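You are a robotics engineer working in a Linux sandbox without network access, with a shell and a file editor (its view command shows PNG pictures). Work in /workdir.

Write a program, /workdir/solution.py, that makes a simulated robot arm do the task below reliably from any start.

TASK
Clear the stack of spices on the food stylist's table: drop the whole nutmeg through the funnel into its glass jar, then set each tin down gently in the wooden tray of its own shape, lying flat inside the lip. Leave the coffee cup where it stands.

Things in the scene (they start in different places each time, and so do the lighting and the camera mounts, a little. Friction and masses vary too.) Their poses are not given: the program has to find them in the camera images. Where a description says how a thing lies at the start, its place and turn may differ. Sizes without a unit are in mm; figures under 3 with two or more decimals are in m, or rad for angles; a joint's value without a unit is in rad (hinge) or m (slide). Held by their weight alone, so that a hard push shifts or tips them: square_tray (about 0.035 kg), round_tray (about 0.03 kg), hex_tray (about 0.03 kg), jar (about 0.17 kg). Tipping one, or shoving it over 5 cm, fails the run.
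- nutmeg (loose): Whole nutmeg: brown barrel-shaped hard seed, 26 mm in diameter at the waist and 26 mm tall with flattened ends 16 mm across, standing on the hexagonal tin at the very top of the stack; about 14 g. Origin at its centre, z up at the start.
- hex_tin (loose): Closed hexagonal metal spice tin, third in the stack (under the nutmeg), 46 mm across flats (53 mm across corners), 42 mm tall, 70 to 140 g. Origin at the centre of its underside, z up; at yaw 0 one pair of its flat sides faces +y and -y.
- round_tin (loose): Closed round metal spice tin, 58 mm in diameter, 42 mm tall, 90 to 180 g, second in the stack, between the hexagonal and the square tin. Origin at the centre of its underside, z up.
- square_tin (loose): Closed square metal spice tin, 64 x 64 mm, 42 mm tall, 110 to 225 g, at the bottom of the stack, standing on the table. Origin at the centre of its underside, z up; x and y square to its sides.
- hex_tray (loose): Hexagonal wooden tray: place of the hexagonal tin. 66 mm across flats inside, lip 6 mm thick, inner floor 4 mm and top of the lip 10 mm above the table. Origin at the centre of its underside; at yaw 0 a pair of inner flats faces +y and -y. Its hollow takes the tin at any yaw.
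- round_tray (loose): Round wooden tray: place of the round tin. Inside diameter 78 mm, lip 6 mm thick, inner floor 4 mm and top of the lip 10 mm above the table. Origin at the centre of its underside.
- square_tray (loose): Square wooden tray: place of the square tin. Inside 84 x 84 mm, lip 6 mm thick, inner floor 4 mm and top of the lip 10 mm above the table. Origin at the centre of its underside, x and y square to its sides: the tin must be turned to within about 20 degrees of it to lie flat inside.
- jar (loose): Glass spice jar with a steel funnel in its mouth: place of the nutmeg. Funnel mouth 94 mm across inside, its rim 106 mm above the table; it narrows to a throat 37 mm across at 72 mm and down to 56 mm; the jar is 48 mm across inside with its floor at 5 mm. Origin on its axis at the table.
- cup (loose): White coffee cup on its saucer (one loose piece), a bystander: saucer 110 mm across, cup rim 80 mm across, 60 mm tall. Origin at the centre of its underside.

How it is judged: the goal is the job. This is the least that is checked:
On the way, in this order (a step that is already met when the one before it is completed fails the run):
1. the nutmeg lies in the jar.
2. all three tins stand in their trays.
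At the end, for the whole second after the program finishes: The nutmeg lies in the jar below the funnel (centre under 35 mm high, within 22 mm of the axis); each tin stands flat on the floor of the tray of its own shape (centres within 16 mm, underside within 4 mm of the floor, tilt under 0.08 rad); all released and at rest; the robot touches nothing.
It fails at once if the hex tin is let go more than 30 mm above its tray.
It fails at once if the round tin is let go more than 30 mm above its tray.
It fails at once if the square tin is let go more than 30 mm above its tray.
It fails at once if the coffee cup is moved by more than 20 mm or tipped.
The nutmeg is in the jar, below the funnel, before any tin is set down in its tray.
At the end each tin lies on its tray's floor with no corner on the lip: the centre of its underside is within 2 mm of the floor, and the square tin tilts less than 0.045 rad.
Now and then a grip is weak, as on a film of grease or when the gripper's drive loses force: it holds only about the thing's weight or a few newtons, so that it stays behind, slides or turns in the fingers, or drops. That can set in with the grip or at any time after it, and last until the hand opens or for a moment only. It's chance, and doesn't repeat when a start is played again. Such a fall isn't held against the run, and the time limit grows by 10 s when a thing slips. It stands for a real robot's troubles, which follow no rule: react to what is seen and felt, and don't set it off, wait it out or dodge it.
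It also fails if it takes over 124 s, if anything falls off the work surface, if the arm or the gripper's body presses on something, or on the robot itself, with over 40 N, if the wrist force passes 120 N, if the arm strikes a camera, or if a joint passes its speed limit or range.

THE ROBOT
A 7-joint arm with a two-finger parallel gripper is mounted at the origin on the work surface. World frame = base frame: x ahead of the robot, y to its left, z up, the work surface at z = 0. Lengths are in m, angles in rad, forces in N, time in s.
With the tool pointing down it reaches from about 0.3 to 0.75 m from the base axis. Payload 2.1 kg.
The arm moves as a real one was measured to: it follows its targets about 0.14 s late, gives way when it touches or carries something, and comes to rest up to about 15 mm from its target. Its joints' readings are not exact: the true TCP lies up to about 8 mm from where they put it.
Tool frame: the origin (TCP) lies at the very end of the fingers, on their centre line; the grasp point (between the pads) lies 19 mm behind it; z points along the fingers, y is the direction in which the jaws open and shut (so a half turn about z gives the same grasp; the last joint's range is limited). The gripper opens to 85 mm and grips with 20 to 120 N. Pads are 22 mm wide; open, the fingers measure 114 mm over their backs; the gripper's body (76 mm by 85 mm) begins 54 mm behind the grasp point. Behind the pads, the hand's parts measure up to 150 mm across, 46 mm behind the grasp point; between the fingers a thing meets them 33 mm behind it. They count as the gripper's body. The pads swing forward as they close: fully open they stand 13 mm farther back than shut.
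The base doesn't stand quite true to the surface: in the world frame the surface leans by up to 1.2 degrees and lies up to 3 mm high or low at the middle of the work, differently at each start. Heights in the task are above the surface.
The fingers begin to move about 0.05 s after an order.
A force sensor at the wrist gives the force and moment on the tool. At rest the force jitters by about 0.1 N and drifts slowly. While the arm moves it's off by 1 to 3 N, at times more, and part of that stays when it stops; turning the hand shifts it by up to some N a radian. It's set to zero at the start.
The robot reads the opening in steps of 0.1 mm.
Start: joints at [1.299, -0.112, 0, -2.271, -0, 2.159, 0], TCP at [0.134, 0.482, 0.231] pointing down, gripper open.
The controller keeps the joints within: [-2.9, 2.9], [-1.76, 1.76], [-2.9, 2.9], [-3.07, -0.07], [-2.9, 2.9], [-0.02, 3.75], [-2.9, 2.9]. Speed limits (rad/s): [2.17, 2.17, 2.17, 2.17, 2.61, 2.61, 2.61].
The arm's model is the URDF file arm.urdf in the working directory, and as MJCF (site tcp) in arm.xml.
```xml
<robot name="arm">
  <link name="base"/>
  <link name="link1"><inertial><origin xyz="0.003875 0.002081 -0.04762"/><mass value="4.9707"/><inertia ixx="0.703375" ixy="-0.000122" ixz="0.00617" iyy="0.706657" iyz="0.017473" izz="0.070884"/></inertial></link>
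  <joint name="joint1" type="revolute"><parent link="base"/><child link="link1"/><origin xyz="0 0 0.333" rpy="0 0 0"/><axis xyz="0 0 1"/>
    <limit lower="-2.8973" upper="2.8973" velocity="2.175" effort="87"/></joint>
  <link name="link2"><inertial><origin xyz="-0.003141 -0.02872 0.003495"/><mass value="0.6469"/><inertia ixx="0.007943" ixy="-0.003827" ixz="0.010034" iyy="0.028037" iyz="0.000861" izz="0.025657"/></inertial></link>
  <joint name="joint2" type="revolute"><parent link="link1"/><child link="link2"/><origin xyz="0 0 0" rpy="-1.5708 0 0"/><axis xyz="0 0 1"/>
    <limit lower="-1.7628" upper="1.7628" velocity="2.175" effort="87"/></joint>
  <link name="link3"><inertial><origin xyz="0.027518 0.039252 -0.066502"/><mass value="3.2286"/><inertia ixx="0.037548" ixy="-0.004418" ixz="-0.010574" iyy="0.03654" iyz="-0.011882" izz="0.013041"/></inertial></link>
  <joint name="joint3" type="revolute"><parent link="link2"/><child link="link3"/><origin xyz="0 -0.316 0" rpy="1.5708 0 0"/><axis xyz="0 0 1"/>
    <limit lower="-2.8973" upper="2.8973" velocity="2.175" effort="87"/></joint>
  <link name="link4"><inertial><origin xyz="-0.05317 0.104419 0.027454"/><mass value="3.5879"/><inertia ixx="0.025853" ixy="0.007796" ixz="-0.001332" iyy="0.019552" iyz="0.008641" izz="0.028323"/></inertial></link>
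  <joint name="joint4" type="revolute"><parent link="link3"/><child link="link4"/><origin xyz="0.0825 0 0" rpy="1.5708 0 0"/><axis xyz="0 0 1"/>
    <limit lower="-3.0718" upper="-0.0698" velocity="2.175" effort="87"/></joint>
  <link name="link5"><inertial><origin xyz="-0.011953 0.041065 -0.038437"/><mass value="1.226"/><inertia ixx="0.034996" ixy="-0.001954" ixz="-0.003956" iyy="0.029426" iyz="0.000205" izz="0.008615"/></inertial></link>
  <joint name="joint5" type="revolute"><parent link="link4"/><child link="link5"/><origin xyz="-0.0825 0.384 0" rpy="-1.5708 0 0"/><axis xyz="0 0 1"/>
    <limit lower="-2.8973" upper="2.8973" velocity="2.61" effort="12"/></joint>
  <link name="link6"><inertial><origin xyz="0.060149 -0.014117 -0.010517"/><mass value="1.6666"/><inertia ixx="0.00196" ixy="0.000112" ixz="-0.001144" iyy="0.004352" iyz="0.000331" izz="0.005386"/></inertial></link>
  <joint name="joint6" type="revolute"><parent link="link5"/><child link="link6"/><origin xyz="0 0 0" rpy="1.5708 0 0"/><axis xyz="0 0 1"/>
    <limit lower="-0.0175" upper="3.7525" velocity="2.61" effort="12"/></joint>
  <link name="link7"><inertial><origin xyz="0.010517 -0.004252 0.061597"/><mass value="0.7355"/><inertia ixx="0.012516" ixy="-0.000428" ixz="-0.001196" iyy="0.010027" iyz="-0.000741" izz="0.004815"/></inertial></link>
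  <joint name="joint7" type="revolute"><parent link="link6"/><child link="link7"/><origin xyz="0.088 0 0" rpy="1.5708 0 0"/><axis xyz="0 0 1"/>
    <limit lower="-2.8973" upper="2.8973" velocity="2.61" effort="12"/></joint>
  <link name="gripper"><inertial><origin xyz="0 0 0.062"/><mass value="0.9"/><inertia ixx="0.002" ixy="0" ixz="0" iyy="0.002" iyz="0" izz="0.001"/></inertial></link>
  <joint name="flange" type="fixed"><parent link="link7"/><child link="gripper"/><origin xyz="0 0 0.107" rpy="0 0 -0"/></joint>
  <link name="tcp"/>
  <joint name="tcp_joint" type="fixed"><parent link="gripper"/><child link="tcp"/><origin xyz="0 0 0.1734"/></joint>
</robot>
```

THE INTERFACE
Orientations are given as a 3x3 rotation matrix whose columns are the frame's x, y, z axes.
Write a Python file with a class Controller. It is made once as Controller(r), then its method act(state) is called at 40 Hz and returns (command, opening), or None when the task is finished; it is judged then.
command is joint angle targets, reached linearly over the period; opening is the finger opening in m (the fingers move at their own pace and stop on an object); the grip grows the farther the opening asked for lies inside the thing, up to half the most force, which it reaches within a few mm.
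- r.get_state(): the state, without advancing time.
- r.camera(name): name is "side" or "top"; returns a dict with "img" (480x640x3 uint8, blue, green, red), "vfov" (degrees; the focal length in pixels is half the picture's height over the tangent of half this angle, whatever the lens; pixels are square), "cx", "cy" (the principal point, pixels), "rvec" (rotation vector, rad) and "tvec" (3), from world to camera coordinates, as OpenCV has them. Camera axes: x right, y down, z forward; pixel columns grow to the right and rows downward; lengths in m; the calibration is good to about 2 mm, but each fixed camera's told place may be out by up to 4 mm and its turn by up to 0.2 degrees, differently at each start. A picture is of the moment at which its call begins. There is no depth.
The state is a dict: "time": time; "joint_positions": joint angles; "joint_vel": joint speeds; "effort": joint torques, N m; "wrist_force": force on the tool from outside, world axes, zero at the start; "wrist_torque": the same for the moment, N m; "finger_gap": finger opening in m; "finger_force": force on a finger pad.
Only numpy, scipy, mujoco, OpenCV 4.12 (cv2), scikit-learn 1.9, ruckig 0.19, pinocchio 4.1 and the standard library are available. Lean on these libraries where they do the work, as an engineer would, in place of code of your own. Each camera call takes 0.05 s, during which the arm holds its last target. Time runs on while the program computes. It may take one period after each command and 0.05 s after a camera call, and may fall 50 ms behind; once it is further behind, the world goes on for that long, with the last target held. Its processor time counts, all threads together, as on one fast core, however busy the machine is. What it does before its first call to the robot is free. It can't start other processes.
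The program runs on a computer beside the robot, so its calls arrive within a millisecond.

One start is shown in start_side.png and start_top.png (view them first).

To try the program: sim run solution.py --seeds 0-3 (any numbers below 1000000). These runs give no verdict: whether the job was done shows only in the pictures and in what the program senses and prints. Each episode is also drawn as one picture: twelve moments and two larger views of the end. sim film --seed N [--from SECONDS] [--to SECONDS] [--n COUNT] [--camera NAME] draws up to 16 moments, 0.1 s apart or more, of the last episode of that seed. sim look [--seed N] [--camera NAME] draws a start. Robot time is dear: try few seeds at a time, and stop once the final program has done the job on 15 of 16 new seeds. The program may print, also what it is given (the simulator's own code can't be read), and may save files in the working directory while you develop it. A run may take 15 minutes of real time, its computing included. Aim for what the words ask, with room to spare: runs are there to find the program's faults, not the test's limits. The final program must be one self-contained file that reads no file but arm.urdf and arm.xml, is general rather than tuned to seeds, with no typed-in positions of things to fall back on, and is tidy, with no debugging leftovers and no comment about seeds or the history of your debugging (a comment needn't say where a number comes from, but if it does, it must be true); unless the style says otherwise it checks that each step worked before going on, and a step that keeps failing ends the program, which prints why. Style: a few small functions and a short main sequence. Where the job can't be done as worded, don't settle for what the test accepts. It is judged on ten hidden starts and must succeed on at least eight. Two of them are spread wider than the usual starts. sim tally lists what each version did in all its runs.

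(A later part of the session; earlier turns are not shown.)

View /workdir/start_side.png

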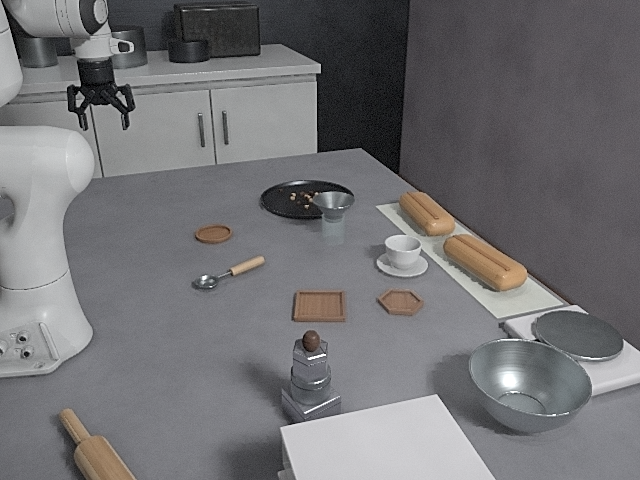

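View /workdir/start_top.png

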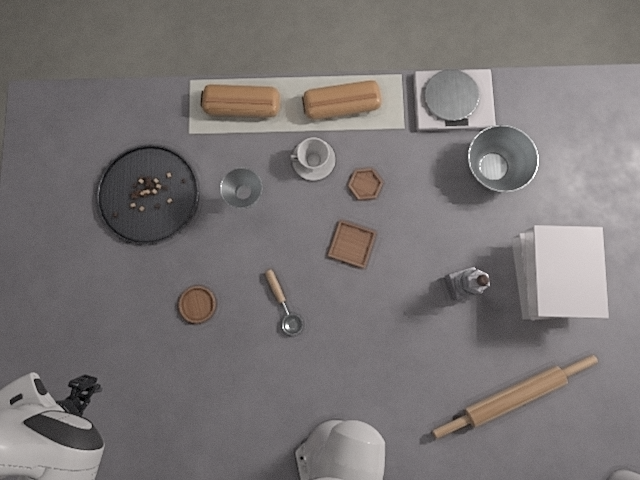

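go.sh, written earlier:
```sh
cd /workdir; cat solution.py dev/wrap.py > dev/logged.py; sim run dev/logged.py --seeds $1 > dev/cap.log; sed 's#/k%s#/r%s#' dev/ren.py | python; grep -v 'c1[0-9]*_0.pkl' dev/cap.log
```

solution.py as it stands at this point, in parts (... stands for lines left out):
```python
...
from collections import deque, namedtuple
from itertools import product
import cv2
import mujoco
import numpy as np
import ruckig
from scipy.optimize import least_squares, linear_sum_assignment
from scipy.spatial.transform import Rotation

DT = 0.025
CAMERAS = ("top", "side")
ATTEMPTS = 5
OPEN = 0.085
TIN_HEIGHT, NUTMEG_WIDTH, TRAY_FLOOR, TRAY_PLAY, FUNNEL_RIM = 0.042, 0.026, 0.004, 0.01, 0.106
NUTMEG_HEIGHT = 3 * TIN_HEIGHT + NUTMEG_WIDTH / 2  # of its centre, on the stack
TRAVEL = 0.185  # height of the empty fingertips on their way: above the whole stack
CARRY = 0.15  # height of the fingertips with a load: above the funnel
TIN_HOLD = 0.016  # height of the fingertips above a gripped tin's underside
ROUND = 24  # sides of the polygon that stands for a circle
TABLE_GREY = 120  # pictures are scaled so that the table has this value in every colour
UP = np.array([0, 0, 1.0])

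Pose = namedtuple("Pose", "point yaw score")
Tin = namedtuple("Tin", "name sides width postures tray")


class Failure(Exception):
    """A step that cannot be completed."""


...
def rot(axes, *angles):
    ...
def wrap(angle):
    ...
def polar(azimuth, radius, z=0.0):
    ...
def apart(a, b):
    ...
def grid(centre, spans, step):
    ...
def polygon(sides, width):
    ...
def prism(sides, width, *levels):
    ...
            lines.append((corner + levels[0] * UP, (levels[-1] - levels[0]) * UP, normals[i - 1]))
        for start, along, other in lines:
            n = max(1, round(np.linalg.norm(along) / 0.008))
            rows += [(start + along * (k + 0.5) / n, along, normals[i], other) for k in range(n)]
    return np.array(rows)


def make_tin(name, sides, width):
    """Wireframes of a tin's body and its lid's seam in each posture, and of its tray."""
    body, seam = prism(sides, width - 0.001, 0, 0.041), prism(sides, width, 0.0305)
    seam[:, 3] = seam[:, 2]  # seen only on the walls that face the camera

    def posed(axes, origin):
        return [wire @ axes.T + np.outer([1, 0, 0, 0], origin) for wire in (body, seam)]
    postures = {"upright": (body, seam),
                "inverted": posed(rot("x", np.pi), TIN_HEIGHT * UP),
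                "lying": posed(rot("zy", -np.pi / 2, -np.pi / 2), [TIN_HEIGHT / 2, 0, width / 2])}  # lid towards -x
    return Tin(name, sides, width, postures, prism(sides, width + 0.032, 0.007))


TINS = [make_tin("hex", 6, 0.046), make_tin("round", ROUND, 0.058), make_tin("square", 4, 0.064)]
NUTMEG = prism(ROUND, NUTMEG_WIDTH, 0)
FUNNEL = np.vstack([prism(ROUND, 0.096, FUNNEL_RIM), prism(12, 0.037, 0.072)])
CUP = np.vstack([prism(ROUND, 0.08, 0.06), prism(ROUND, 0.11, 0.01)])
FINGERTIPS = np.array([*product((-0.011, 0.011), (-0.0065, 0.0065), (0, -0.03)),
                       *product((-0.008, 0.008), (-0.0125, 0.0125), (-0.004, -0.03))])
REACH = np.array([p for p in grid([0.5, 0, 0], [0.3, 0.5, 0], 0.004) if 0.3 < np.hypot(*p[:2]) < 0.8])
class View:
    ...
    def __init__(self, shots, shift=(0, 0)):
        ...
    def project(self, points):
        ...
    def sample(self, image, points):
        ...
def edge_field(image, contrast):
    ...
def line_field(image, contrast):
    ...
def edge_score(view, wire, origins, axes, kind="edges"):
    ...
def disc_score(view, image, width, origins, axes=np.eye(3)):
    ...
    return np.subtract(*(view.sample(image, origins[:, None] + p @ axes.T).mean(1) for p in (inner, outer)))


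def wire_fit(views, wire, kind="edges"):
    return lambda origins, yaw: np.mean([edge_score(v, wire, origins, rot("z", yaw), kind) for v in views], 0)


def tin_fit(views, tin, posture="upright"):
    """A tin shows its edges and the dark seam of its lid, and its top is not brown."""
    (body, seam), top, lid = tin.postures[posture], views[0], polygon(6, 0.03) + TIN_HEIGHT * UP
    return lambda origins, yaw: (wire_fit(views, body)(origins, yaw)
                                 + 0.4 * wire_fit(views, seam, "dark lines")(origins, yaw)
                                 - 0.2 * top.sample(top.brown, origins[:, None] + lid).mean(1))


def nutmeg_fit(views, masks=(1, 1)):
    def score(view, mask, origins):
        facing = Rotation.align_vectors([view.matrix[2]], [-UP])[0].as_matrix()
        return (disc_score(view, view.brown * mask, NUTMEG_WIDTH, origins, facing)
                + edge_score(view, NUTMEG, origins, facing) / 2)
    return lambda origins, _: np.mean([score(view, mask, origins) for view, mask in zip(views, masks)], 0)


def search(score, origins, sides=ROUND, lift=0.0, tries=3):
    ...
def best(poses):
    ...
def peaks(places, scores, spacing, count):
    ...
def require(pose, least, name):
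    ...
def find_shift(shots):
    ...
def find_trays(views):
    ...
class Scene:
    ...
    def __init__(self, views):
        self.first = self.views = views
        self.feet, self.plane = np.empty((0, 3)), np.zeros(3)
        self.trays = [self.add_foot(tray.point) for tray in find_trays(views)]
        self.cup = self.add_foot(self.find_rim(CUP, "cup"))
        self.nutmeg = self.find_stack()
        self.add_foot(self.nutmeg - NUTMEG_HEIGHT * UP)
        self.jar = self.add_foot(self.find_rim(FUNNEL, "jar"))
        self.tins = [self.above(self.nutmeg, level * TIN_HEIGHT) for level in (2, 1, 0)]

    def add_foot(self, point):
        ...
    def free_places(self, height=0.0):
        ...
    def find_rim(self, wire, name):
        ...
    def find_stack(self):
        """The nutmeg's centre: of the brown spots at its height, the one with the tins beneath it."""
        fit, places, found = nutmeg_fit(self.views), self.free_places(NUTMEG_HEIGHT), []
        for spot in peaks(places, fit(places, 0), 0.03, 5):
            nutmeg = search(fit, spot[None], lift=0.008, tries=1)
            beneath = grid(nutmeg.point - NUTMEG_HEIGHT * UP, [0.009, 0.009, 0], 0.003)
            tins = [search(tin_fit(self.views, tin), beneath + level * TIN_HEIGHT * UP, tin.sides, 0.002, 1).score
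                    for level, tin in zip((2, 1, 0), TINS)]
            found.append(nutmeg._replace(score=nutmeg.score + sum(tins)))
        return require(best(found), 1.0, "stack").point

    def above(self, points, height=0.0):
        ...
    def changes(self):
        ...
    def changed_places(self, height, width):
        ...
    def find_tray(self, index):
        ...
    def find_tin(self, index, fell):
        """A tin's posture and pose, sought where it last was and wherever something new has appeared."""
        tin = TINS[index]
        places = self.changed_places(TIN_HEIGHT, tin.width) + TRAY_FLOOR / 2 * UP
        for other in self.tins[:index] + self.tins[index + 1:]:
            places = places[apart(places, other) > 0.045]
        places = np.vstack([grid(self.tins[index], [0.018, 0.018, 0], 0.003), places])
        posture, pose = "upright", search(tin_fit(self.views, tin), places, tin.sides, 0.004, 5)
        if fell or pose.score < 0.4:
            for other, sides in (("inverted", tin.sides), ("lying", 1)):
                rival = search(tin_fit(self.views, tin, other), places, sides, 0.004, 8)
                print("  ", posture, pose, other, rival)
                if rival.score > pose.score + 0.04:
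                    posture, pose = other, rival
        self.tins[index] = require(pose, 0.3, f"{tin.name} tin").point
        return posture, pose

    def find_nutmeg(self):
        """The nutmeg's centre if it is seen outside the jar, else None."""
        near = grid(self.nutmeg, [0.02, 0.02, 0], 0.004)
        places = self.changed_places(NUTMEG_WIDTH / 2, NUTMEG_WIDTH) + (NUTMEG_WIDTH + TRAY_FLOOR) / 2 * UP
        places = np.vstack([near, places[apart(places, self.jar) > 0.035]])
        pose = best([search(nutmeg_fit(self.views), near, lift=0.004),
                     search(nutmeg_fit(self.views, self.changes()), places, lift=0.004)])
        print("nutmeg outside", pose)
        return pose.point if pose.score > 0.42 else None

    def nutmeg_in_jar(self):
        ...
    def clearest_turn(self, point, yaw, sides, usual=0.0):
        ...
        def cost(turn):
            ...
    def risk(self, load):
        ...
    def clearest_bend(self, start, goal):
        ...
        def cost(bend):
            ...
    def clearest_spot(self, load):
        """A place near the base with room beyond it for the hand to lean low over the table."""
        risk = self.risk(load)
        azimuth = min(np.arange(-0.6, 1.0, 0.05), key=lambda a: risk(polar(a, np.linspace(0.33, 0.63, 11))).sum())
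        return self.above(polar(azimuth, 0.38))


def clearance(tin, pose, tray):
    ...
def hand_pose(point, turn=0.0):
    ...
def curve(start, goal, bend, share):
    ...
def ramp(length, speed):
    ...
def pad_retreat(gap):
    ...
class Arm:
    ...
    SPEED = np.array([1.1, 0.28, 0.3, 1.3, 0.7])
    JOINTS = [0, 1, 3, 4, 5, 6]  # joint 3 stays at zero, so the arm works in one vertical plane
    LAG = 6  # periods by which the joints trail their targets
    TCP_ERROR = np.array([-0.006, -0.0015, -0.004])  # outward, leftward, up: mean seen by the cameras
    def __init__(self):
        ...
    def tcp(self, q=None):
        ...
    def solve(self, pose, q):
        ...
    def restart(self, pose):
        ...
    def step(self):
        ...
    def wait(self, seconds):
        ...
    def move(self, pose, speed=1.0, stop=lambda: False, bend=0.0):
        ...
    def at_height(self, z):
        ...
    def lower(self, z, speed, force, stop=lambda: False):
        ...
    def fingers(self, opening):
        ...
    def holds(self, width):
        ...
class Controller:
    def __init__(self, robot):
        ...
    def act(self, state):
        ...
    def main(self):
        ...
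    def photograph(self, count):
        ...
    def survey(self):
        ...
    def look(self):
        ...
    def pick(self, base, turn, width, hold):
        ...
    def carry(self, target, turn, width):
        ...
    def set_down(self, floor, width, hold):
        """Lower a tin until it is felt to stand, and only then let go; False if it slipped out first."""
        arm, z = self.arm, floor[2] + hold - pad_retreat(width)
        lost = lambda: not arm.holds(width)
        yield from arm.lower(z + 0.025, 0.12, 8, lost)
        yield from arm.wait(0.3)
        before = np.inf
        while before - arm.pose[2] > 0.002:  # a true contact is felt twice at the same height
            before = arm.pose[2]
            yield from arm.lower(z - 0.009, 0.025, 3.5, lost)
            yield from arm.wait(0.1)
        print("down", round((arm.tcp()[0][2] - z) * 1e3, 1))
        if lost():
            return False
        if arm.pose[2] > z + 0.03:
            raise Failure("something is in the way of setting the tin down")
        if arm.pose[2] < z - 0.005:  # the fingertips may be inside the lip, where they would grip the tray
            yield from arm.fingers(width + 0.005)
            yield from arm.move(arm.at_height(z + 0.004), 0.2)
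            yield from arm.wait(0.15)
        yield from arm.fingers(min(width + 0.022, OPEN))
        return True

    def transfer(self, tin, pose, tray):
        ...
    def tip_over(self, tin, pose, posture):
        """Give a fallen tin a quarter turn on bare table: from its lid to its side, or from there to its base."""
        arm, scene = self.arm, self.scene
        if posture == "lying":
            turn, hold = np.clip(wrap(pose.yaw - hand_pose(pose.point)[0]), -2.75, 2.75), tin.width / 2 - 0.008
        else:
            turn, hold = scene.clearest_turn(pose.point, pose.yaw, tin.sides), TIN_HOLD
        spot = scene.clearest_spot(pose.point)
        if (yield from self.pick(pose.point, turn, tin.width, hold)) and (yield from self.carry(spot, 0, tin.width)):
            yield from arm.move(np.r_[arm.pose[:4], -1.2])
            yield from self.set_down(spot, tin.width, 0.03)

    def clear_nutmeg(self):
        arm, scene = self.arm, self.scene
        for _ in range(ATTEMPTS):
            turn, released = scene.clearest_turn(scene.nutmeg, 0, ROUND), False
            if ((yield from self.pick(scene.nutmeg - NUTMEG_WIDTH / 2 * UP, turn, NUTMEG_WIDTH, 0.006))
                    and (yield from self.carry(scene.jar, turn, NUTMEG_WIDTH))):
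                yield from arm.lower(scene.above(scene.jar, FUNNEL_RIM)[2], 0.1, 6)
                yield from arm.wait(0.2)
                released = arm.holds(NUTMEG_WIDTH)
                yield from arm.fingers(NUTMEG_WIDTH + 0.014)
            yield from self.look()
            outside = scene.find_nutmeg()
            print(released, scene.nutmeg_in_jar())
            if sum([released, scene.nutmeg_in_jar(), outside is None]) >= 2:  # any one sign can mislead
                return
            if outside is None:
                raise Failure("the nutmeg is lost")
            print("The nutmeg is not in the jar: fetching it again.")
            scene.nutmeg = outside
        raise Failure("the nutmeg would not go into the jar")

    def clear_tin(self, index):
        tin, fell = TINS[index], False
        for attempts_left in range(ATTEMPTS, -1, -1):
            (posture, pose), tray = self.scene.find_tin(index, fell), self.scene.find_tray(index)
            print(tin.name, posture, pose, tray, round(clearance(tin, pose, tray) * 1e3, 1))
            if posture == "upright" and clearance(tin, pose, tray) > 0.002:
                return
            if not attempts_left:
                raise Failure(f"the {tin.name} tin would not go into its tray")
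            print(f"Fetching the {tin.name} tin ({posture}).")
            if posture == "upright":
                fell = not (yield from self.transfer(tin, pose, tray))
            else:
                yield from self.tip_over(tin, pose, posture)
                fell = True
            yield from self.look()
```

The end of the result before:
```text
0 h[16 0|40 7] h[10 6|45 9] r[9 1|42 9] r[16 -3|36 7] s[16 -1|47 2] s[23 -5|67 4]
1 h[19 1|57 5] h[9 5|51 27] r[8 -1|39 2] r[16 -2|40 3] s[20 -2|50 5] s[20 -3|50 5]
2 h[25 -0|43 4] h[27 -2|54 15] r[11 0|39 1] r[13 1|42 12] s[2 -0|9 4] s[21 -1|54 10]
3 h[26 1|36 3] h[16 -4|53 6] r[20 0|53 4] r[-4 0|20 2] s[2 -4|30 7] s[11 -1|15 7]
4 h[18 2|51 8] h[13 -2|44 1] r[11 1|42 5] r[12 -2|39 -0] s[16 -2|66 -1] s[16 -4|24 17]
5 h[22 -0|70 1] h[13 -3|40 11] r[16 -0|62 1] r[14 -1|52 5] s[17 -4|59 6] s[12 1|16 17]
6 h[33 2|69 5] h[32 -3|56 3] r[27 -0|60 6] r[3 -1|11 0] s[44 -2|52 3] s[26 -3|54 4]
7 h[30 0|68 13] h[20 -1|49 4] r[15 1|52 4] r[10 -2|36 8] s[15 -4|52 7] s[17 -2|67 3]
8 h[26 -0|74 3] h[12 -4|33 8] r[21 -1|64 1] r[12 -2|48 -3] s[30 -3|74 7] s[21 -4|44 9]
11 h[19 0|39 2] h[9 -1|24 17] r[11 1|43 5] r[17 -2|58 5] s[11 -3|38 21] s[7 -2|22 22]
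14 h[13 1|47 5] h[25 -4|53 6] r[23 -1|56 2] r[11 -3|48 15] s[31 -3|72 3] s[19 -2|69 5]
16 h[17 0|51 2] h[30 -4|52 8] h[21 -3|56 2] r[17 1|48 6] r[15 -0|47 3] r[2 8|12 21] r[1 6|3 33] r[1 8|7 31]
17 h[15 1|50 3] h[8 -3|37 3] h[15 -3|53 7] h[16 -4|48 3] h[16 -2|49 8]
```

```bash
cd /workdir; python - <<'E'
exec(open('dev/ed.py').read())
between('def make_tin','\n\nTINS = [','''def make_tin(name, sides, width):
    """Wireframes of a tin's body and its lid's seam, standing and lying (lid towards -x), and of its tray."""
    body, seam = prism(sides, width - 0.001, 0, TIN_HEIGHT - 0.001), prism(sides, width, SEAM)
    seam[:, 3] = seam[:, 2]  # seen only on the walls that face the camera
    onto_side, offset = rot("zy", -np.pi / 2, -np.pi / 2), np.outer([1, 0, 0, 0], [TIN_HEIGHT / 2, 0, width / 2])
    lying = [wire @ onto_side.T + offset for wire in (body, seam)]
    return Tin(name, sides, width, (body, seam), lying, prism(sides, width + 0.032, 0.007))
''')
rep('"name sides width postures tray"','"name sides width standing lying tray"')
between('def tin_fit','def nutmeg_fit','''def tin_fit(views, body, seam):
    """A tin shows its edges and the dark seam of its lid, and its top is not brown."""
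    top, lid = views[0], polygon(6, 0.03) + TIN_HEIGHT * UP
    return lambda origins, yaw: (wire_fit(views, body)(origins, yaw)
                                 + 0.4 * wire_fit(views, seam, "dark lines")(origins, yaw)
                                 - 0.2 * top.sample(top.brown, origins[:, None] + lid).mean(1))


def upside_down(side, tin, pose):
    """Whether the side view shows a standing tin's seam near its foot rather than near its top."""
    fit, near = wire_fit([side], tin.standing[1], "dark lines"), grid(pose.point, [0, 0, 0.004], 0.001)
    return fit(near + (TIN_HEIGHT - 2 * SEAM) * UP, pose.yaw).max() > fit(near, pose.yaw).max() + 0.06


''')
between('        posture, pose = "upright", search','        self.tins[index] = require','''        posture, pose = "upright", search(tin_fit(self.views, *tin.standing), places, tin.sides, 0.004, 5)
        if fell or pose.score < 0.4:
            lying = search(tin_fit(self.views, *tin.lying), places, 1, 0.004, 8)
            if lying.score > pose.score:
                posture, pose = "lying", lying
            elif fell and upside_down(self.views[1], tin, pose):
                posture = "upside down"
''')
between('            tins = [search(tin_fit','            found.append(nutmeg','''            tins = [search(tin_fit(self.views, *tin.standing), beneath + z * UP, tin.sides, 0.002, 1).score
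                    for z, tin in zip(TIN_LEVELS, TINS)]
''')
rep('[self.above(self.nutmeg, level * TIN_HEIGHT) for level in (2, 1, 0)]','[self.above(self.nutmeg, z) for z in TIN_LEVELS]')
rep('NUTMEG_HEIGHT = ','SEAM = 0.0305  # height of the dark line under a tin\'s lid\nTIN_LEVELS = (2 * TIN_HEIGHT, TIN_HEIGHT, 0)  # in the stack\nNUTMEG_HEIGHT = ')
rep('fell = not (yield from self.transfer(tin, pose, tray))','fell |= not (yield from self.transfer(tin, pose, tray))')
rep('self.set_down(spot, tin.width, 0.03)','self.set_down(spot, tin.width, 0.022)')
rep('np.linspace(0.33, 0.63, 11)','np.linspace(0.33, 0.69, 13)')
rep('        print("nutmeg outside", pose)\n','')
rep('            print(released, scene.nutmeg_in_jar())\n','')
rep('        print("down", round((arm.tcp()[0][2] - z) * 1e3, 1))\n','')
rep('            print(tin.name, posture, pose, tray, round(clearance(tin, pose, tray) * 1e3, 1))\n','')
rep('''clearance(tin, pose, tray) > 0.002:
''','''clearance(tin, pose, tray) > 0.002:
                print(f"The {tin.name} tin is in its tray, {1000 * clearance(tin, pose, tray):.0f} mm from the lip.")
''')
rep('''# any one sign can mislead
''','''# any one sign can mislead
                print("The nutmeg is in the jar.")
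''')
rep('''    def clear_nutmeg(self):
''','''    def clear_nutmeg(self):
        """Drop the nutmeg into the funnel, until it is found to be in the jar."""
''')
rep('''    def clear_tin(self, index):
''','''    def clear_tin(self, index):
        """Fetch a tin from wherever it is, until it is seen to stand inside its tray's lip."""
''')
save()
E
cat >> dev/wrap.py <<'E'
_ft=Scene.find_tin
def _f(s,i,fell):
    o=_ft(s,i,fell); print('   .',i,*o); return o
Scene.find_tin=_f
E
sed -n 1,2000p solution.py; bash dev/go.sh 100-107
```

```text
"""Drop the nutmeg into its jar, then set each tin of the stack in its tray.

Things are found by fitting wireframes to the edges in both cameras' pictures, after the cameras
have been aligned on the fingertips. After every transfer the arm withdraws and looks at the
result; whatever slipped or lies badly is found again and fetched again.
"""
from collections import deque, namedtuple
from itertools import product

import cv2
import mujoco
import numpy as np
import ruckig
from scipy.optimize import least_squares, linear_sum_assignment
from scipy.spatial.transform import Rotation

DT = 0.025
CAMERAS = ("top", "side")
ATTEMPTS = 5
OPEN = 0.085
TIN_HEIGHT, NUTMEG_WIDTH, TRAY_FLOOR, TRAY_PLAY, FUNNEL_RIM = 0.042, 0.026, 0.004, 0.01, 0.106
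SEAM = 0.0305  # height of the dark line under a tin's lid
TIN_LEVELS = (2 * TIN_HEIGHT, TIN_HEIGHT, 0)  # in the stack
NUTMEG_HEIGHT = 3 * TIN_HEIGHT + NUTMEG_WIDTH / 2  # of its centre, on the stack
TRAVEL = 0.185  # height of the empty fingertips on their way: above the whole stack
CARRY = 0.15  # height of the fingertips with a load: above the funnel
TIN_HOLD = 0.016  # height of the fingertips above a gripped tin's underside
ROUND = 24  # sides of the polygon that stands for a circle
TABLE_GREY = 120  # pictures are scaled so that the table has this value in every colour
UP = np.array([0, 0, 1.0])

Pose = namedtuple("Pose", "point yaw score")
Tin = namedtuple("Tin", "name sides width standing lying tray")


class Failure(Exception):
    """A step that cannot be completed."""


# ---------------------------------------------------------------- geometry

def rot(axes, *angles):
    return Rotation.from_euler(axes, angles if len(axes) > 1 else angles[0]).as_matrix()


def wrap(angle):
    return (angle + np.pi) % (2 * np.pi) - np.pi


def polar(azimuth, radius, z=0.0):
    return np.stack(np.broadcast_arrays(radius * np.cos(azimuth), radius * np.sin(azimuth), z), -1)


def apart(a, b):
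    """Horizontal distance."""
    return np.linalg.norm((a - b)[..., :2], axis=-1)


def grid(centre, spans, step):
    """Points around a centre, out to the span along each axis."""
    ticks = [step * np.arange(-round(s / step), round(s / step) + 1) for s in spans]
    return np.stack(np.meshgrid(*ticks, indexing="ij"), -1).reshape(-1, len(spans)) + centre


def polygon(sides, width):
    """Corners of a regular polygon with a pair of flats facing +y and -y."""
    angles = np.pi / 2 + (np.arange(sides) + 0.5) * 2 * np.pi / sides
    return np.c_[np.cos(angles), np.sin(angles), 0 * angles] * width / 2 / np.cos(np.pi / sides)


def prism(sides, width, *levels):
    """Wireframe as rows of (point, tangent, the normals of the two faces that meet there).

    It has an outline at each level, from the bottom up, and upright edges between them.
    """
    corners, rows = polygon(sides, width), []
    edges = np.roll(corners, -1, 0) - corners
    normals = np.cross(edges, UP) / np.linalg.norm(edges[0])
    for i, (corner, edge) in enumerate(zip(corners, edges)):
        lines = [(corner + z * UP, edge, UP if z == levels[-1] else -UP if z == levels[0] else normals[i])
                 for z in levels]
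        if len(levels) > 1:
            lines.append((corner + levels[0] * UP, (levels[-1] - levels[0]) * UP, normals[i - 1]))
        for start, along, other in lines:
            n = max(1, round(np.linalg.norm(along) / 0.008))
            rows += [(start + along * (k + 0.5) / n, along, normals[i], other) for k in range(n)]
    return np.array(rows)


def make_tin(name, sides, width):
    """Wireframes of a tin's body and its lid's seam, standing and lying (lid towards -x), and of its tray."""
    body, seam = prism(sides, width - 0.001, 0, TIN_HEIGHT - 0.001), prism(sides, width, SEAM)
    seam[:, 3] = seam[:, 2]  # seen only on the walls that face the camera
    onto_side, offset = rot("zy", -np.pi / 2, -np.pi / 2), np.outer([1, 0, 0, 0], [TIN_HEIGHT / 2, 0, width / 2])
    lying = [wire @ onto_side.T + offset for wire in (body, seam)]
    return Tin(name, sides, width, (body, seam), lying, prism(sides, width + 0.032, 0.007))


TINS = [make_tin("hex", 6, 0.046), make_tin("round", ROUND, 0.058), make_tin("square", 4, 0.064)]
NUTMEG = prism(ROUND, NUTMEG_WIDTH, 0)
FUNNEL = np.vstack([prism(ROUND, 0.096, FUNNEL_RIM), prism(12, 0.037, 0.072)])
CUP = np.vstack([prism(ROUND, 0.08, 0.06), prism(ROUND, 0.11, 0.01)])
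FINGERTIPS = np.array([*product((-0.011, 0.011), (-0.0065, 0.0065), (0, -0.03)),
                       *product((-0.008, 0.008), (-0.0125, 0.0125), (-0.004, -0.03))])
REACH = np.array([p for p in grid([0.5, 0, 0], [0.3, 0.5, 0], 0.004) if 0.3 < np.hypot(*p[:2]) < 0.8])


# ---------------------------------------------------------------- vision

class View:
    """A camera's picture, reduced to oriented edges and brownness."""

    def __init__(self, shots, shift=(0, 0)):
        shot = shots[0]
        image = np.mean([s["img"] for s in shots], 0, dtype="f4")
        focal = image.shape[0] / 2 / np.tan(np.radians(shot["vfov"] / 2))
        lens = np.array([[focal, 0, shot["cx"] + shift[0]], [0, focal, shot["cy"] + shift[1]], [0, 0, 1]])
        turn = cv2.Rodrigues(shot["rvec"])[0]
        self.matrix, self.eye = lens @ turn, -turn.T @ shot["tvec"]
        self.image = image * (TABLE_GREY / np.median(self.sample(image, REACH[None, ::20])[0], 0))
        blue, self.grey, red = cv2.split(self.image)
        self.brown = np.clip(((red - blue) / (red + blue + 30) - 0.04) / 0.12, 0, 1)
        self.fields = {"edges": edge_field(self.grey, 4.0), "colour edges": edge_field(red - blue, 6.0),
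                       "dark lines": line_field(self.grey, 4.0)}
        self.outlines = np.linalg.norm(self.fields["edges"], axis=2) > 0.6

    def project(self, points):
        h = (points - self.eye) @ self.matrix.T
        return h[..., :2] / h[..., 2:]

    def sample(self, image, points):
        """The image's values at a two-dimensional array of world points."""
        return cv2.remap(np.asarray(image, "f4"), self.project(points).astype("f4"), None, cv2.INTER_LINEAR)


def edge_field(image, contrast):
    """Edge strength (0 to 1) times the cosine and sine of twice the gradient's angle."""
    image = cv2.GaussianBlur(image, (0, 0), 0.6)
    gx, gy = (cv2.Sobel(image, cv2.CV_32F, *d, scale=1 / 8) for d in ((1, 0), (0, 1)))
    size = np.hypot(gx, gy) + 1e-6
    return np.dstack([gx * gx - gy * gy, 2 * gx * gy]) / (size * (size + contrast))[..., None]


def line_field(image, contrast):
    """The same as edge_field, for thin dark lines."""
    lines = cv2.GaussianBlur(cv2.morphologyEx(image, cv2.MORPH_BLACKHAT, np.ones((3, 3))), (0, 0), 0.7)
    xx, yy, xy = (cv2.Sobel(lines, cv2.CV_32F, *d, scale=1 / 4) for d in ((2, 0), (0, 2), (1, 1)))
    field = np.dstack([yy - xx, -2 * xy]) * (xx + yy < 0)[..., None]
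    return field / (np.linalg.norm(field, axis=2, keepdims=True) + contrast)


def edge_score(view, wire, origins, axes, kind="edges"):
    """For each origin, how well the wireframe's visible edges lie along the picture's (-1 to 1)."""
    points, tangents, face_a, face_b = (wire @ axes.T).transpose(1, 0, 2)
    centres = ((origins - view.eye) @ view.matrix.T).astype("f4")
    x, y, w = centres.T[:, :, None] + (points @ view.matrix.T).T[:, None].astype("f4")
    tx, ty, tw = (tangents @ view.matrix.T).T.astype("f4")
    u, v = x / w, y / w
    du, dv = tx - u * tw, ty - v * tw
    field = cv2.remap(view.fields[kind], u, v, cv2.INTER_LINEAR)
    match = (field[..., 0] * (dv * dv - du * du) - field[..., 1] * 2 * du * dv) / (du * du + dv * dv + 1e-9)
    sight = view.eye - origins
    front_a, front_b = sight @ face_a.T > 0, sight @ face_b.T > 0
    smooth = abs((face_a * face_b).sum(1) - 0.95) < 0.04  # edges along a round wall show only as its outline
    seen = np.where(smooth, front_a ^ front_b, front_a | front_b)
    return (match * seen).sum(1) / np.maximum(seen.sum(1), 1)


def disc_score(view, image, width, origins, axes=np.eye(3)):
    """For each origin, by how much the image within a disc exceeds the image around it."""
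    inner, outer = np.vstack([polygon(10, 0.75 * width), polygon(4, 0.25 * width)]), polygon(16, 1.35 * width)
    return np.subtract(*(view.sample(image, origins[:, None] + p @ axes.T).mean(1) for p in (inner, outer)))


def wire_fit(views, wire, kind="edges"):
    return lambda origins, yaw: np.mean([edge_score(v, wire, origins, rot("z", yaw), kind) for v in views], 0)


def tin_fit(views, body, seam):
    """A tin shows its edges and the dark seam of its lid, and its top is not brown."""
    top, lid = views[0], polygon(6, 0.03) + TIN_HEIGHT * UP
    return lambda origins, yaw: (wire_fit(views, body)(origins, yaw)
                                 + 0.4 * wire_fit(views, seam, "dark lines")(origins, yaw)
                                 - 0.2 * top.sample(top.brown, origins[:, None] + lid).mean(1))


def upside_down(side, tin, pose):
    """Whether the side view shows a standing tin's seam near its foot rather than near its top."""
    fit, near = wire_fit([side], tin.standing[1], "dark lines"), grid(pose.point, [0, 0, 0.004], 0.001)
    return fit(near + (TIN_HEIGHT - 2 * SEAM) * UP, pose.yaw).max() > fit(near, pose.yaw).max() + 0.06


def nutmeg_fit(views, masks=(1, 1)):
    def score(view, mask, origins):
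        facing = Rotation.align_vectors([view.matrix[2]], [-UP])[0].as_matrix()
        return (disc_score(view, view.brown * mask, NUTMEG_WIDTH, origins, facing)
                + edge_score(view, NUTMEG, origins, facing) / 2)
    return lambda origins, _: np.mean([score(view, mask, origins) for view, mask in zip(views, masks)], 0)


def search(score, origins, sides=ROUND, lift=0.0, tries=3):
    """Best pose for score(origins, yaw): the best few are refined, by about `lift` in height."""
    turn = 0.0 if sides == ROUND else np.pi / 18
    yaws = np.arange(36 // sides) * turn
    coarse, found = np.array([score(origins, yaw) for yaw in yaws]), []
    for _ in range(tries):
        i, j = np.unravel_index(coarse.argmax(), coarse.shape)
        point, yaw = origins[j], yaws[i]
        coarse[max(i - 1, 0):i + 2, apart(origins, point) < 0.008] = -1
        for spans, step in (([0.004, 0.004, lift], 0.002), ([0.0014, 0.0014, min(lift, 0.0014)], 0.0007)):
            near, turns = grid(point, spans, step), np.unique(yaw + turn * step / 0.004 * np.array([-1, 0, 1]))
            fine = np.array([score(near, t) for t in turns])
            i, j = np.unravel_index(fine.argmax(), fine.shape)
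            point, yaw = near[j], turns[i]
        found.append(Pose(point, yaw, fine.max()))
    return best(found)


def best(poses):
    return max(poses, key=lambda pose: pose.score)


def peaks(places, scores, spacing, count):
    """The best-scoring places that lie at least this far apart."""
    found = []
    for _ in range(count):
        found.append(places[scores.argmax()])
        scores = np.where(apart(places, found[-1]) < spacing, -np.inf, scores)
    return found


def require(pose, least, name):
    if pose.score < least:
        raise Failure(f"cannot find the {name}")
    return pose


def find_shift(shots):
    """Pixel shift that puts the outline of the shut fingertips where the arm has them."""
    shifts, total = grid(0, [9, 9], 0.25), 0
    for view, (point, axes) in shots:
        pixels = view.project(FINGERTIPS @ axes.T + point)
        hull = cv2.convexHull(pixels.astype("f4"), returnPoints=False)[:, 0]
        for a, b in zip(hull, np.roll(hull, -1)):
            if FINGERTIPS[[a, b], 2].max() > FINGERTIPS[:, 2].min():
                along = pixels[b] - pixels[a]
                length, share = np.linalg.norm(along), np.arange(0.05, 1, 0.1)[:, None]
                line, normal = pixels[a] + share * along + shifts[:, None], along[::-1] * [1, -1] / length
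                outer, inner = (cv2.remap(view.grey, (line + n).astype("f4"), None, cv2.INTER_LINEAR)
                                for n in (normal, -normal))
                contrast = (outer - inner) / (abs(outer - inner) + 10)
                total = total + length * np.maximum(contrast, -0.7 * contrast).mean(1)
    return shifts[total.argmax()]


def find_trays(views):
    """Match the brown patches of a tray's size to the three trays' outlines."""
    top = views[0]
    spots = peaks(REACH, disc_score(top, top.brown, 0.088, REACH), 0.07, 5)
    fits = [[search(wire_fit([top], tin.tray, "colour edges"), grid(spot, [0.012, 0.012, 0], 0.003), tin.sides, tries=1)
             for spot in spots] for tin in TINS]
    _, match = linear_sum_assignment([[-fit.score for fit in row] for row in fits])
    return [search(wire_fit(views, tin.tray, "colour edges"), require(row[j], 0.3, f"{tin.name} tray").point[None],
                   tin.sides, 0.012, 1) for tin, row, j in zip(TINS, fits, match)]


class Scene:
    """Where things are, kept up to date from the latest pair of views."""

    def __init__(self, views):
        self.first = self.views = views
        self.feet, self.plane = np.empty((0, 3)), np.zeros(3)
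        self.trays = [self.add_foot(tray.point) for tray in find_trays(views)]
        self.cup = self.add_foot(self.find_rim(CUP, "cup"))
        self.nutmeg = self.find_stack()
        self.add_foot(self.nutmeg - NUTMEG_HEIGHT * UP)
        self.jar = self.add_foot(self.find_rim(FUNNEL, "jar"))
        self.tins = [self.above(self.nutmeg, z) for z in TIN_LEVELS]

    def add_foot(self, point):
        """Note where a thing stands, and fit the table's plane to all such points."""
        self.feet = feet = np.vstack([self.feet, point])
        misfit = lambda c: np.r_[(feet[:, :2] @ c[:2] + c[2] - feet[:, 2]) / 0.0015, c[:2] / 0.01]
        self.plane = least_squares(misfit, self.plane, loss="soft_l1").x
        return point

    def free_places(self, height=0.0):
        return self.above(REACH[apart(REACH[:, None], self.feet).min(1) > 0.065], height)

    def find_rim(self, wire, name):
        return require(search(wire_fit(self.views, wire), self.free_places(), lift=0.008, tries=8), 0.3, name).point

    def find_stack(self):
        """The nutmeg's centre: of the brown spots at its height, the one with the tins beneath it."""
        fit, places, found = nutmeg_fit(self.views), self.free_places(NUTMEG_HEIGHT), []
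        for spot in peaks(places, fit(places, 0), 0.03, 5):
            nutmeg = search(fit, spot[None], lift=0.008, tries=1)
            beneath = grid(nutmeg.point - NUTMEG_HEIGHT * UP, [0.009, 0.009, 0], 0.003)
            tins = [search(tin_fit(self.views, *tin.standing), beneath + z * UP, tin.sides, 0.002, 1).score
                    for z, tin in zip(TIN_LEVELS, TINS)]
            found.append(nutmeg._replace(score=nutmeg.score + sum(tins)))
        return require(best(found), 1.0, "stack").point

    def above(self, points, height=0.0):
        """The points moved to this height above the table."""
        return points + (points[..., :2] @ self.plane[:2] + self.plane[2] + height - points[..., 2])[..., None] * UP
< truncated lines 307-565 >
...iew, self.photograph(2), self.shifts))

    def pick(self, base, turn, width, hold):
        """Grip a thing with the fingertips `hold` above its base and lift it; True if it came along."""
        arm, z = self.arm, base[2] + hold - pad_retreat(width)
        arm.opening = min(width + 0.028, OPEN)
        yield from arm.move(hand_pose(self.scene.above(base, TRAVEL), turn))
        yield from arm.move(arm.at_height(min(base[2] + 0.065, arm.pose[2])))
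        yield from arm.wait(0.3)
        if not (yield from arm.lower(z, 0.08, 8)):
            if arm.pose[2] > z + 0.008:
                print("The fingers met something on the way down.")
                return False
            yield from arm.move(arm.at_height(arm.pose[2] + 0.005))
        yield from arm.wait(0.3)
        yield from arm.fingers(width - 0.014)
        if not arm.holds(width):
            print("The fingers did not close on the thing.")
            yield from arm.fingers(min(width + 0.028, OPEN))
            return False
        yield from arm.move(arm.at_height(self.scene.above(base, CARRY)[2]), 0.7)
        return arm.holds(width)

    def carry(self, target, turn, width):
        """Bring the load over the target; True if it is still held."""
        arm, goal = self.arm, hand_pose(self.scene.above(target, CARRY), turn)
        yield from arm.wait(0.2)
        yield from arm.move(goal, 0.55, bend=self.scene.clearest_bend(arm.pose, goal))
        yield from arm.wait(0.2)
        return arm.holds(width)

    def set_down(self, floor, width, hold):
        """Lower a tin until it is felt to stand, and only then let go; False if it slipped out first."""
        arm, z = self.arm, floor[2] + hold - pad_retreat(width)
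        lost = lambda: not arm.holds(width)
        yield from arm.lower(z + 0.025, 0.12, 8, lost)
        yield from arm.wait(0.3)
        before = np.inf
        while before - arm.pose[2] > 0.002:  # a true contact is felt twice at the same height
            before = arm.pose[2]
            yield from arm.lower(z - 0.009, 0.025, 3.5, lost)
            yield from arm.wait(0.1)
        if lost():
            return False
        if arm.pose[2] > z + 0.03:
            raise Failure("something is in the way of setting the tin down")
        if arm.pose[2] < z - 0.005:  # the fingertips may be inside the lip, where they would grip the tray
            yield from arm.fingers(width + 0.005)
            yield from arm.move(arm.at_height(z + 0.004), 0.2)
            yield from arm.wait(0.15)
        yield from arm.fingers(min(width + 0.022, OPEN))
        return True

    def transfer(self, tin, pose, tray):
        """Take an upright tin to its tray; False if it slipped on the way."""
        scene = self.scene
        grasp = scene.clearest_turn(pose.point, pose.yaw, tin.sides)
        place = scene.clearest_turn(tray.point, tray.yaw, tin.sides, grasp)
        return ((yield from self.pick(pose.point, grasp, tin.width, TIN_HOLD))
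                and (yield from self.carry(tray.point, place, tin.width))
                and (yield from self.set_down(scene.above(tray.point, TRAY_FLOOR), tin.width, TIN_HOLD)))

    def tip_over(self, tin, pose, posture):
        """Give a fallen tin a quarter turn on bare table: from its lid to its side, or from there to its base."""
        arm, scene = self.arm, self.scene
        if posture == "lying":
            turn, hold = np.clip(wrap(pose.yaw - hand_pose(pose.point)[0]), -2.75, 2.75), tin.width / 2 - 0.008
        else:
            turn, hold = scene.clearest_turn(pose.point, pose.yaw, tin.sides), TIN_HOLD
        spot = scene.clearest_spot(pose.point)
        if (yield from self.pick(pose.point, turn, tin.width, hold)) and (yield from self.carry(spot, 0, tin.width)):
            yield from arm.move(np.r_[arm.pose[:4], -1.2])
            yield from self.set_down(spot, tin.width, 0.022)

    def clear_nutmeg(self):
        """Drop the nutmeg into the funnel, until it is found to be in the jar."""
        arm, scene = self.arm, self.scene
        for _ in range(ATTEMPTS):
            turn, released = scene.clearest_turn(scene.nutmeg, 0, ROUND), False
            if ((yield from self.pick(scene.nutmeg - NUTMEG_WIDTH / 2 * UP, turn, NUTMEG_WIDTH, 0.006))
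                    and (yield from self.carry(scene.jar, turn, NUTMEG_WIDTH))):
                yield from arm.lower(scene.above(scene.jar, FUNNEL_RIM)[2], 0.1, 6)
                yield from arm.wait(0.2)
                released = arm.holds(NUTMEG_WIDTH)
                yield from arm.fingers(NUTMEG_WIDTH + 0.014)
            yield from self.look()
            outside = scene.find_nutmeg()
            if sum([released, scene.nutmeg_in_jar(), outside is None]) >= 2:  # any one sign can mislead
                print("The nutmeg is in the jar.")
                return
            if outside is None:
                raise Failure("the nutmeg is lost")
            print("The nutmeg is not in the jar: fetching it again.")
            scene.nutmeg = outside
        raise Failure("the nutmeg would not go into the jar")

    def clear_tin(self, index):
        """Fetch a tin from wherever it is, until it is seen to stand inside its tray's lip."""
        tin, fell = TINS[index], False
        for attempts_left in range(ATTEMPTS, -1, -1):
            (posture, pose), tray = self.scene.find_tin(index, fell), self.scene.find_tray(index)
            if posture == "upright" and clearance(tin, pose, tray) > 0.002:
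                print(f"The {tin.name} tin is in its tray, {1000 * clearance(tin, pose, tray):.0f} mm from the lip.")
                return
            if not attempts_left:
                raise Failure(f"the {tin.name} tin would not go into its tray")
            print(f"Fetching the {tin.name} tin ({posture}).")
            if posture == "upright":
                fell |= not (yield from self.transfer(tin, pose, tray))
            else:
                yield from self.tip_over(tin, pose, posture)
                fell = True
            yield from self.look()
seed 100: ran (66.29 s, 2.74 s of it while the program computed)
  peaks (forces smoothed over 0.04 s; joint_speed as a share of its limit): {'wrist_N': 9.05, 'joint_speed': 0.57}
  printed:
    The nutmeg is in the jar.
       . 0 upright [ 665.  -166.3   79.7] 8 0.61
    Fetching the hex tin (upright).
       . 0 upright [440.6 208.    2.6] 7 0.56
    The hex tin is in its tray, 7 mm from the lip.
       . 1 upright [ 666.3 -165.3   37.7] 0 0.72
    Fetching the round tin (upright).
       . 1 upright [660.7 170.   -0.8] 0 0.71
    The round tin is in its tray, 9 mm from the lip.
       . 2 upright [ 663.7 -165.6   -5.7] 3 0.69
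    Fetching the square tin (upright).
       . 2 upright [ 396.  -216.7    1.4] 23 0.77
    The square tin is in its tray, 8 mm from the lip.
       . 0 upright [440.6 208.    2.6] 8 0.57
    The hex tin is in its tray, 6 mm from the lip.
       . 1 upright [661.4 170.7  -1.5] 0 0.73
    The round tin is in its tray, 9 mm from the lip.
    Done: the nutmeg is in the jar and the tins are in their trays.
seed 101: ran (65.91 s, 2.83 s of it while the program computed)
  peaks (forces smoothed over 0.04 s; joint_speed as a share of its limit): {'wrist_N': 11.57, 'joint_speed': 0.54}
  printed:
    The nutmeg is in the jar.
       . 0 upright [ 459.  -252.    84.9] 42 0.47
    Fetching the hex tin (upright).
       . 0 upright [519.3  80.6   2.6] 8 0.52
    The hex tin is in its tray, 6 mm from the lip.
       . 1 upright [ 458.3 -252.    40.2] 0 0.74
    Fetching the round tin (upright).
       . 1 upright [657.3 -70.7   4.6] 0 0.76
    The round tin is in its tray, 7 mm from the lip.
       . 2 upright [ 456.6 -252.3   -2.5] -3 0.67
    Fetching the square tin (upright).
       . 2 upright [527.3 -53.4   1.6] 80 0.62
    The square tin is in its tray, 7 mm from the lip.
       . 0 upright [519.3  81.3   1.9] 7 0.52
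    The hex tin is in its tray, 7 mm from the lip.
       . 1 upright [657.3 -70.7   4.6] 0 0.76
    The round tin is in its tray, 7 mm from the lip.
    Done: the nutmeg is in the jar and the tins are in their trays.
seed 102: ran (66.84 s, 3.04 s of it while the program computed)
  peaks (forces smoothed over 0.04 s; joint_speed as a share of its limit): {'wrist_N': 9.88, 'joint_speed': 0.58}
  printed:
    The nutmeg is in the jar.
       . 0 upright [ 508.  -342.7   73.9] 28 0.67
    Fetching the hex tin (upright).
       . 0 upright [504.  -26.7  -3.2] 25 0.63
    The hex tin is in its tray, 8 mm from the lip.
       . 1 upright [ 508.4 -339.3   31.9] 0 0.81
    Fetching the round tin (upright).
       . 1 upright [542.  234.7   1.5] 0 0.76
    The round tin is in its tray, 5 mm from the lip.
       . 2 upright [ 506.  -335.7   -7.4] 5 0.63
    Fetching the square tin (upright).
       . 2 upright [650.  -93.3  -3.1] 2 0.72
    The square tin is in its tray, 5 mm from the lip.
       . 0 upright [504.  -27.3  -3.2] 25 0.63
    The hex tin is in its tray, 9 mm from the lip.
       . 1 upright [542.  234.7   1.5] 0 0.78
    The round tin is in its tray, 5 mm from the lip.
    Done: the nutmeg is in the jar and the tins are in their trays.
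seed 103: ran (95.97 s, 4.02 s of it while the program computed)
  peaks (forces smoothed over 0.04 s; joint_speed as a share of its limit): {'wrist_N': 16.38, 'joint_speed': 0.66}
  printed:
    The nutmeg is not in the jar: fetching it again.
    The nutmeg is in the jar.
       . 0 lying [ 508.  -158.7   -5.4] 18 0.62
    Fetching the hex tin (lying).
       . 0 upright [236.  325.4  -8.3] 18 0.60
    Fetching the hex tin (upright).
       . 0 upright [345.3 334.   -3.9] 47 0.49
    The hex tin is in its tray, 7 mm from the lip.
       . 1 upright [ 579.3 -124.3   36.3] 0 0.59
    Fetching the round tin (upright).
       . 1 upright [ 549.3 -253.3   -0.4] 0 0.66
    The round tin is in its tray, 9 mm from the lip.
       . 2 upright [ 580.  -128.7   -3.7] 48 0.65
    Fetching the square tin (upright).
       . 2 upright [593.3 144.6   0.2] 10 0.75
    The square tin is in its tray, 7 mm from the lip.
       . 0 upright [345.3 333.3  -3.2] 47 0.47
    The hex tin is in its tray, 7 mm from the lip.
       . 1 upright [ 549.3 -253.3   -0.4] 0 0.63
    The round tin is in its tray, 9 mm from the lip.
    Done: the nutmeg is in the jar and the tins are in their trays.
seed 104: ran (64.98 s, 2.76 s of it while the program computed)
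  peaks (forces smoothed over 0.04 s; joint_speed as a share of its limit): {'wrist_N': 9.49, 'joint_speed': 0.55}
  printed:
    The nutmeg is in the jar.
       . 0 upright [459.4 341.7  85.3] 40 0.60
    Fetching the hex tin (upright).
       . 0 upright [ 482.7 -378.6    0.5] 0 0.34
    The hex tin is in its tray, 8 mm from the lip.
       . 1 upright [459.  343.   41.4] 0 0.70
    Fetching the round tin (upright).
       . 1 upright [602.7 -10.   -1.8] 0 0.80
    The round tin is in its tray, 6 mm from the lip.
       . 2 upright [462.  344.    0.7] 77 0.68
    Fetching the square tin (upright).
       . 2 upright [ 591.3 -182.7   -3.4] -7 0.68
    The square tin is in its tray, 9 mm from the lip.
       . 0 upright [ 482.  -379.3    1.2] 0 0.34
    The hex tin is in its tray, 9 mm from the lip.
       . 1 upright [602.7 -10.   -1.8] 0 0.79
    The round tin is in its tray, 6 mm from the lip.
    Done: the nutmeg is in the jar and the tins are in their trays.
seed 105: ran (65.33 s, 2.65 s of it while the program computed)
  peaks (forces smoothed over 0.04 s; joint_speed as a share of its limit): {'wrist_N': 11.37, 'joint_speed': 0.63}
  printed:
    The nutmeg is in the jar.
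       . 0 upright [492.4  32.   87.8] -2 0.46
    Fetching the hex tin (upright).
       . 0 upright [328.  352.7  11.5] 7 0.42
    The hex tin is in its tray, 6 mm from the lip.
       . 1 upright [490.1  30.7  46.4] 0 0.69
    Fetching the round tin (upright).
       . 1 upright [616.  209.3   7.5] 0 0.69
    The round tin is in its tray, 5 mm from the lip.
       . 2 upright [490.   30.4   3.1] 18 0.79
    Fetching the square tin (upright).
       . 2 upright [ 547.4 -243.3    5.3] 3 0.73
    The square tin is in its tray, 8 mm from the lip.
       . 0 upright [328.  352.   14.9] 2 0.46
    The hex tin is in its tray, 6 mm from the lip.
       . 1 upright [616.6 209.9   7.5] 0 0.68
    The round tin is in its tray, 6 mm from the lip.
    Done: the nutmeg is in the jar and the tins are in their trays.
seed 106: ran (68.5 s, 2.62 s of it while the program computed)
  peaks (forces smoothed over 0.04 s; joint_speed as a share of its limit): {'wrist_N': 8.23, 'joint_speed': 0.65}
  printed:
    The nutmeg is in the jar.
       . 0 upright [ 498.  -335.6   77.2] 13 0.55
    Fetching the hex tin (upright).
       . 0 upright [480.7  50.7   0.4] 33 0.57
    The hex tin is in its tray, 9 mm from the lip.
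       . 1 upright [ 498.3 -334.3   35.3] 0 0.67
    Fetching the round tin (upright).
       . 1 upright [684.  150.    5.6] 0 0.83
    The round tin is in its tray, 10 mm from the lip.
       . 2 upright [ 495.7 -334.3   -6.7] 37 0.58
    Fetching the square tin (upright).
       . 2 upright [515.3 190.6   2.3] 72 0.71
    The square tin is in its tray, 9 mm from the lip.
       . 0 upright [480.   49.3   1.8] 37 0.57
    The hex tin is in its tray, 7 mm from the lip.
       . 1 upright [684.7 150.7   4.9] 0 0.83
    The round tin is in its tray, 9 mm from the lip.
    Done: the nutmeg is in the jar and the tins are in their trays.
seed 107: ran (67.35 s, 2.7 s of it while the program computed)
  peaks (forces smoothed over 0.04 s; joint_speed as a share of its limit): {'wrist_N': 11.08, 'joint_speed': 0.55}
  printed:
    The nutmeg is in the jar.
       . 0 upright [ 415.  -338.4   85.5] -2 0.62
    Fetching the hex tin (upright).
       . 0 upright [676.7  78.7   1.4] 23 0.43
    The hex tin is in its tray, 7 mm from the lip.
       . 1 upright [ 416.  -339.7   44.2] 0 0.74
    Fetching the round tin (upright).
       . 1 upright [ 408. -116.    4.] 0 0.80
    The round tin is in its tray, 9 mm from the lip.
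       . 2 upright [ 418.7 -337.7    2.1] 60 0.50
    Fetching the square tin (upright).
       . 2 upright [450.  368.7  -0.3] 27 0.68
    The square tin is in its tray, 6 mm from the lip.
       . 0 upright [676.7  78.7   1.4] 23 0.43
    The hex tin is in its tray, 7 mm from the lip.
       . 1 upright [ 408. -116.    4.] 0 0.80
    The round tin is in its tray, 9 mm from the lip.
    Done: the nutmeg is in the jar and the tins are in their trays.
seed 100 drawn, picture: /workdir/pics/film_83_100.png
seed 101 drawn, picture: /workdir/pics/film_83_101.png
seed 102 drawn, picture: /workdir/pics/film_83_102.png
seed 103 drawn, picture: /workdir/pics/film_83_103.png
seed 104 drawn, picture: /workdir/pics/film_83_104.png
seed 105 drawn, picture: /workdir/pics/film_83_105.png
seed 106 drawn, picture: /workdir/pics/film_83_106.png
seed 107 drawn, picture: /workdir/pics/film_83_107.png
8 run
```

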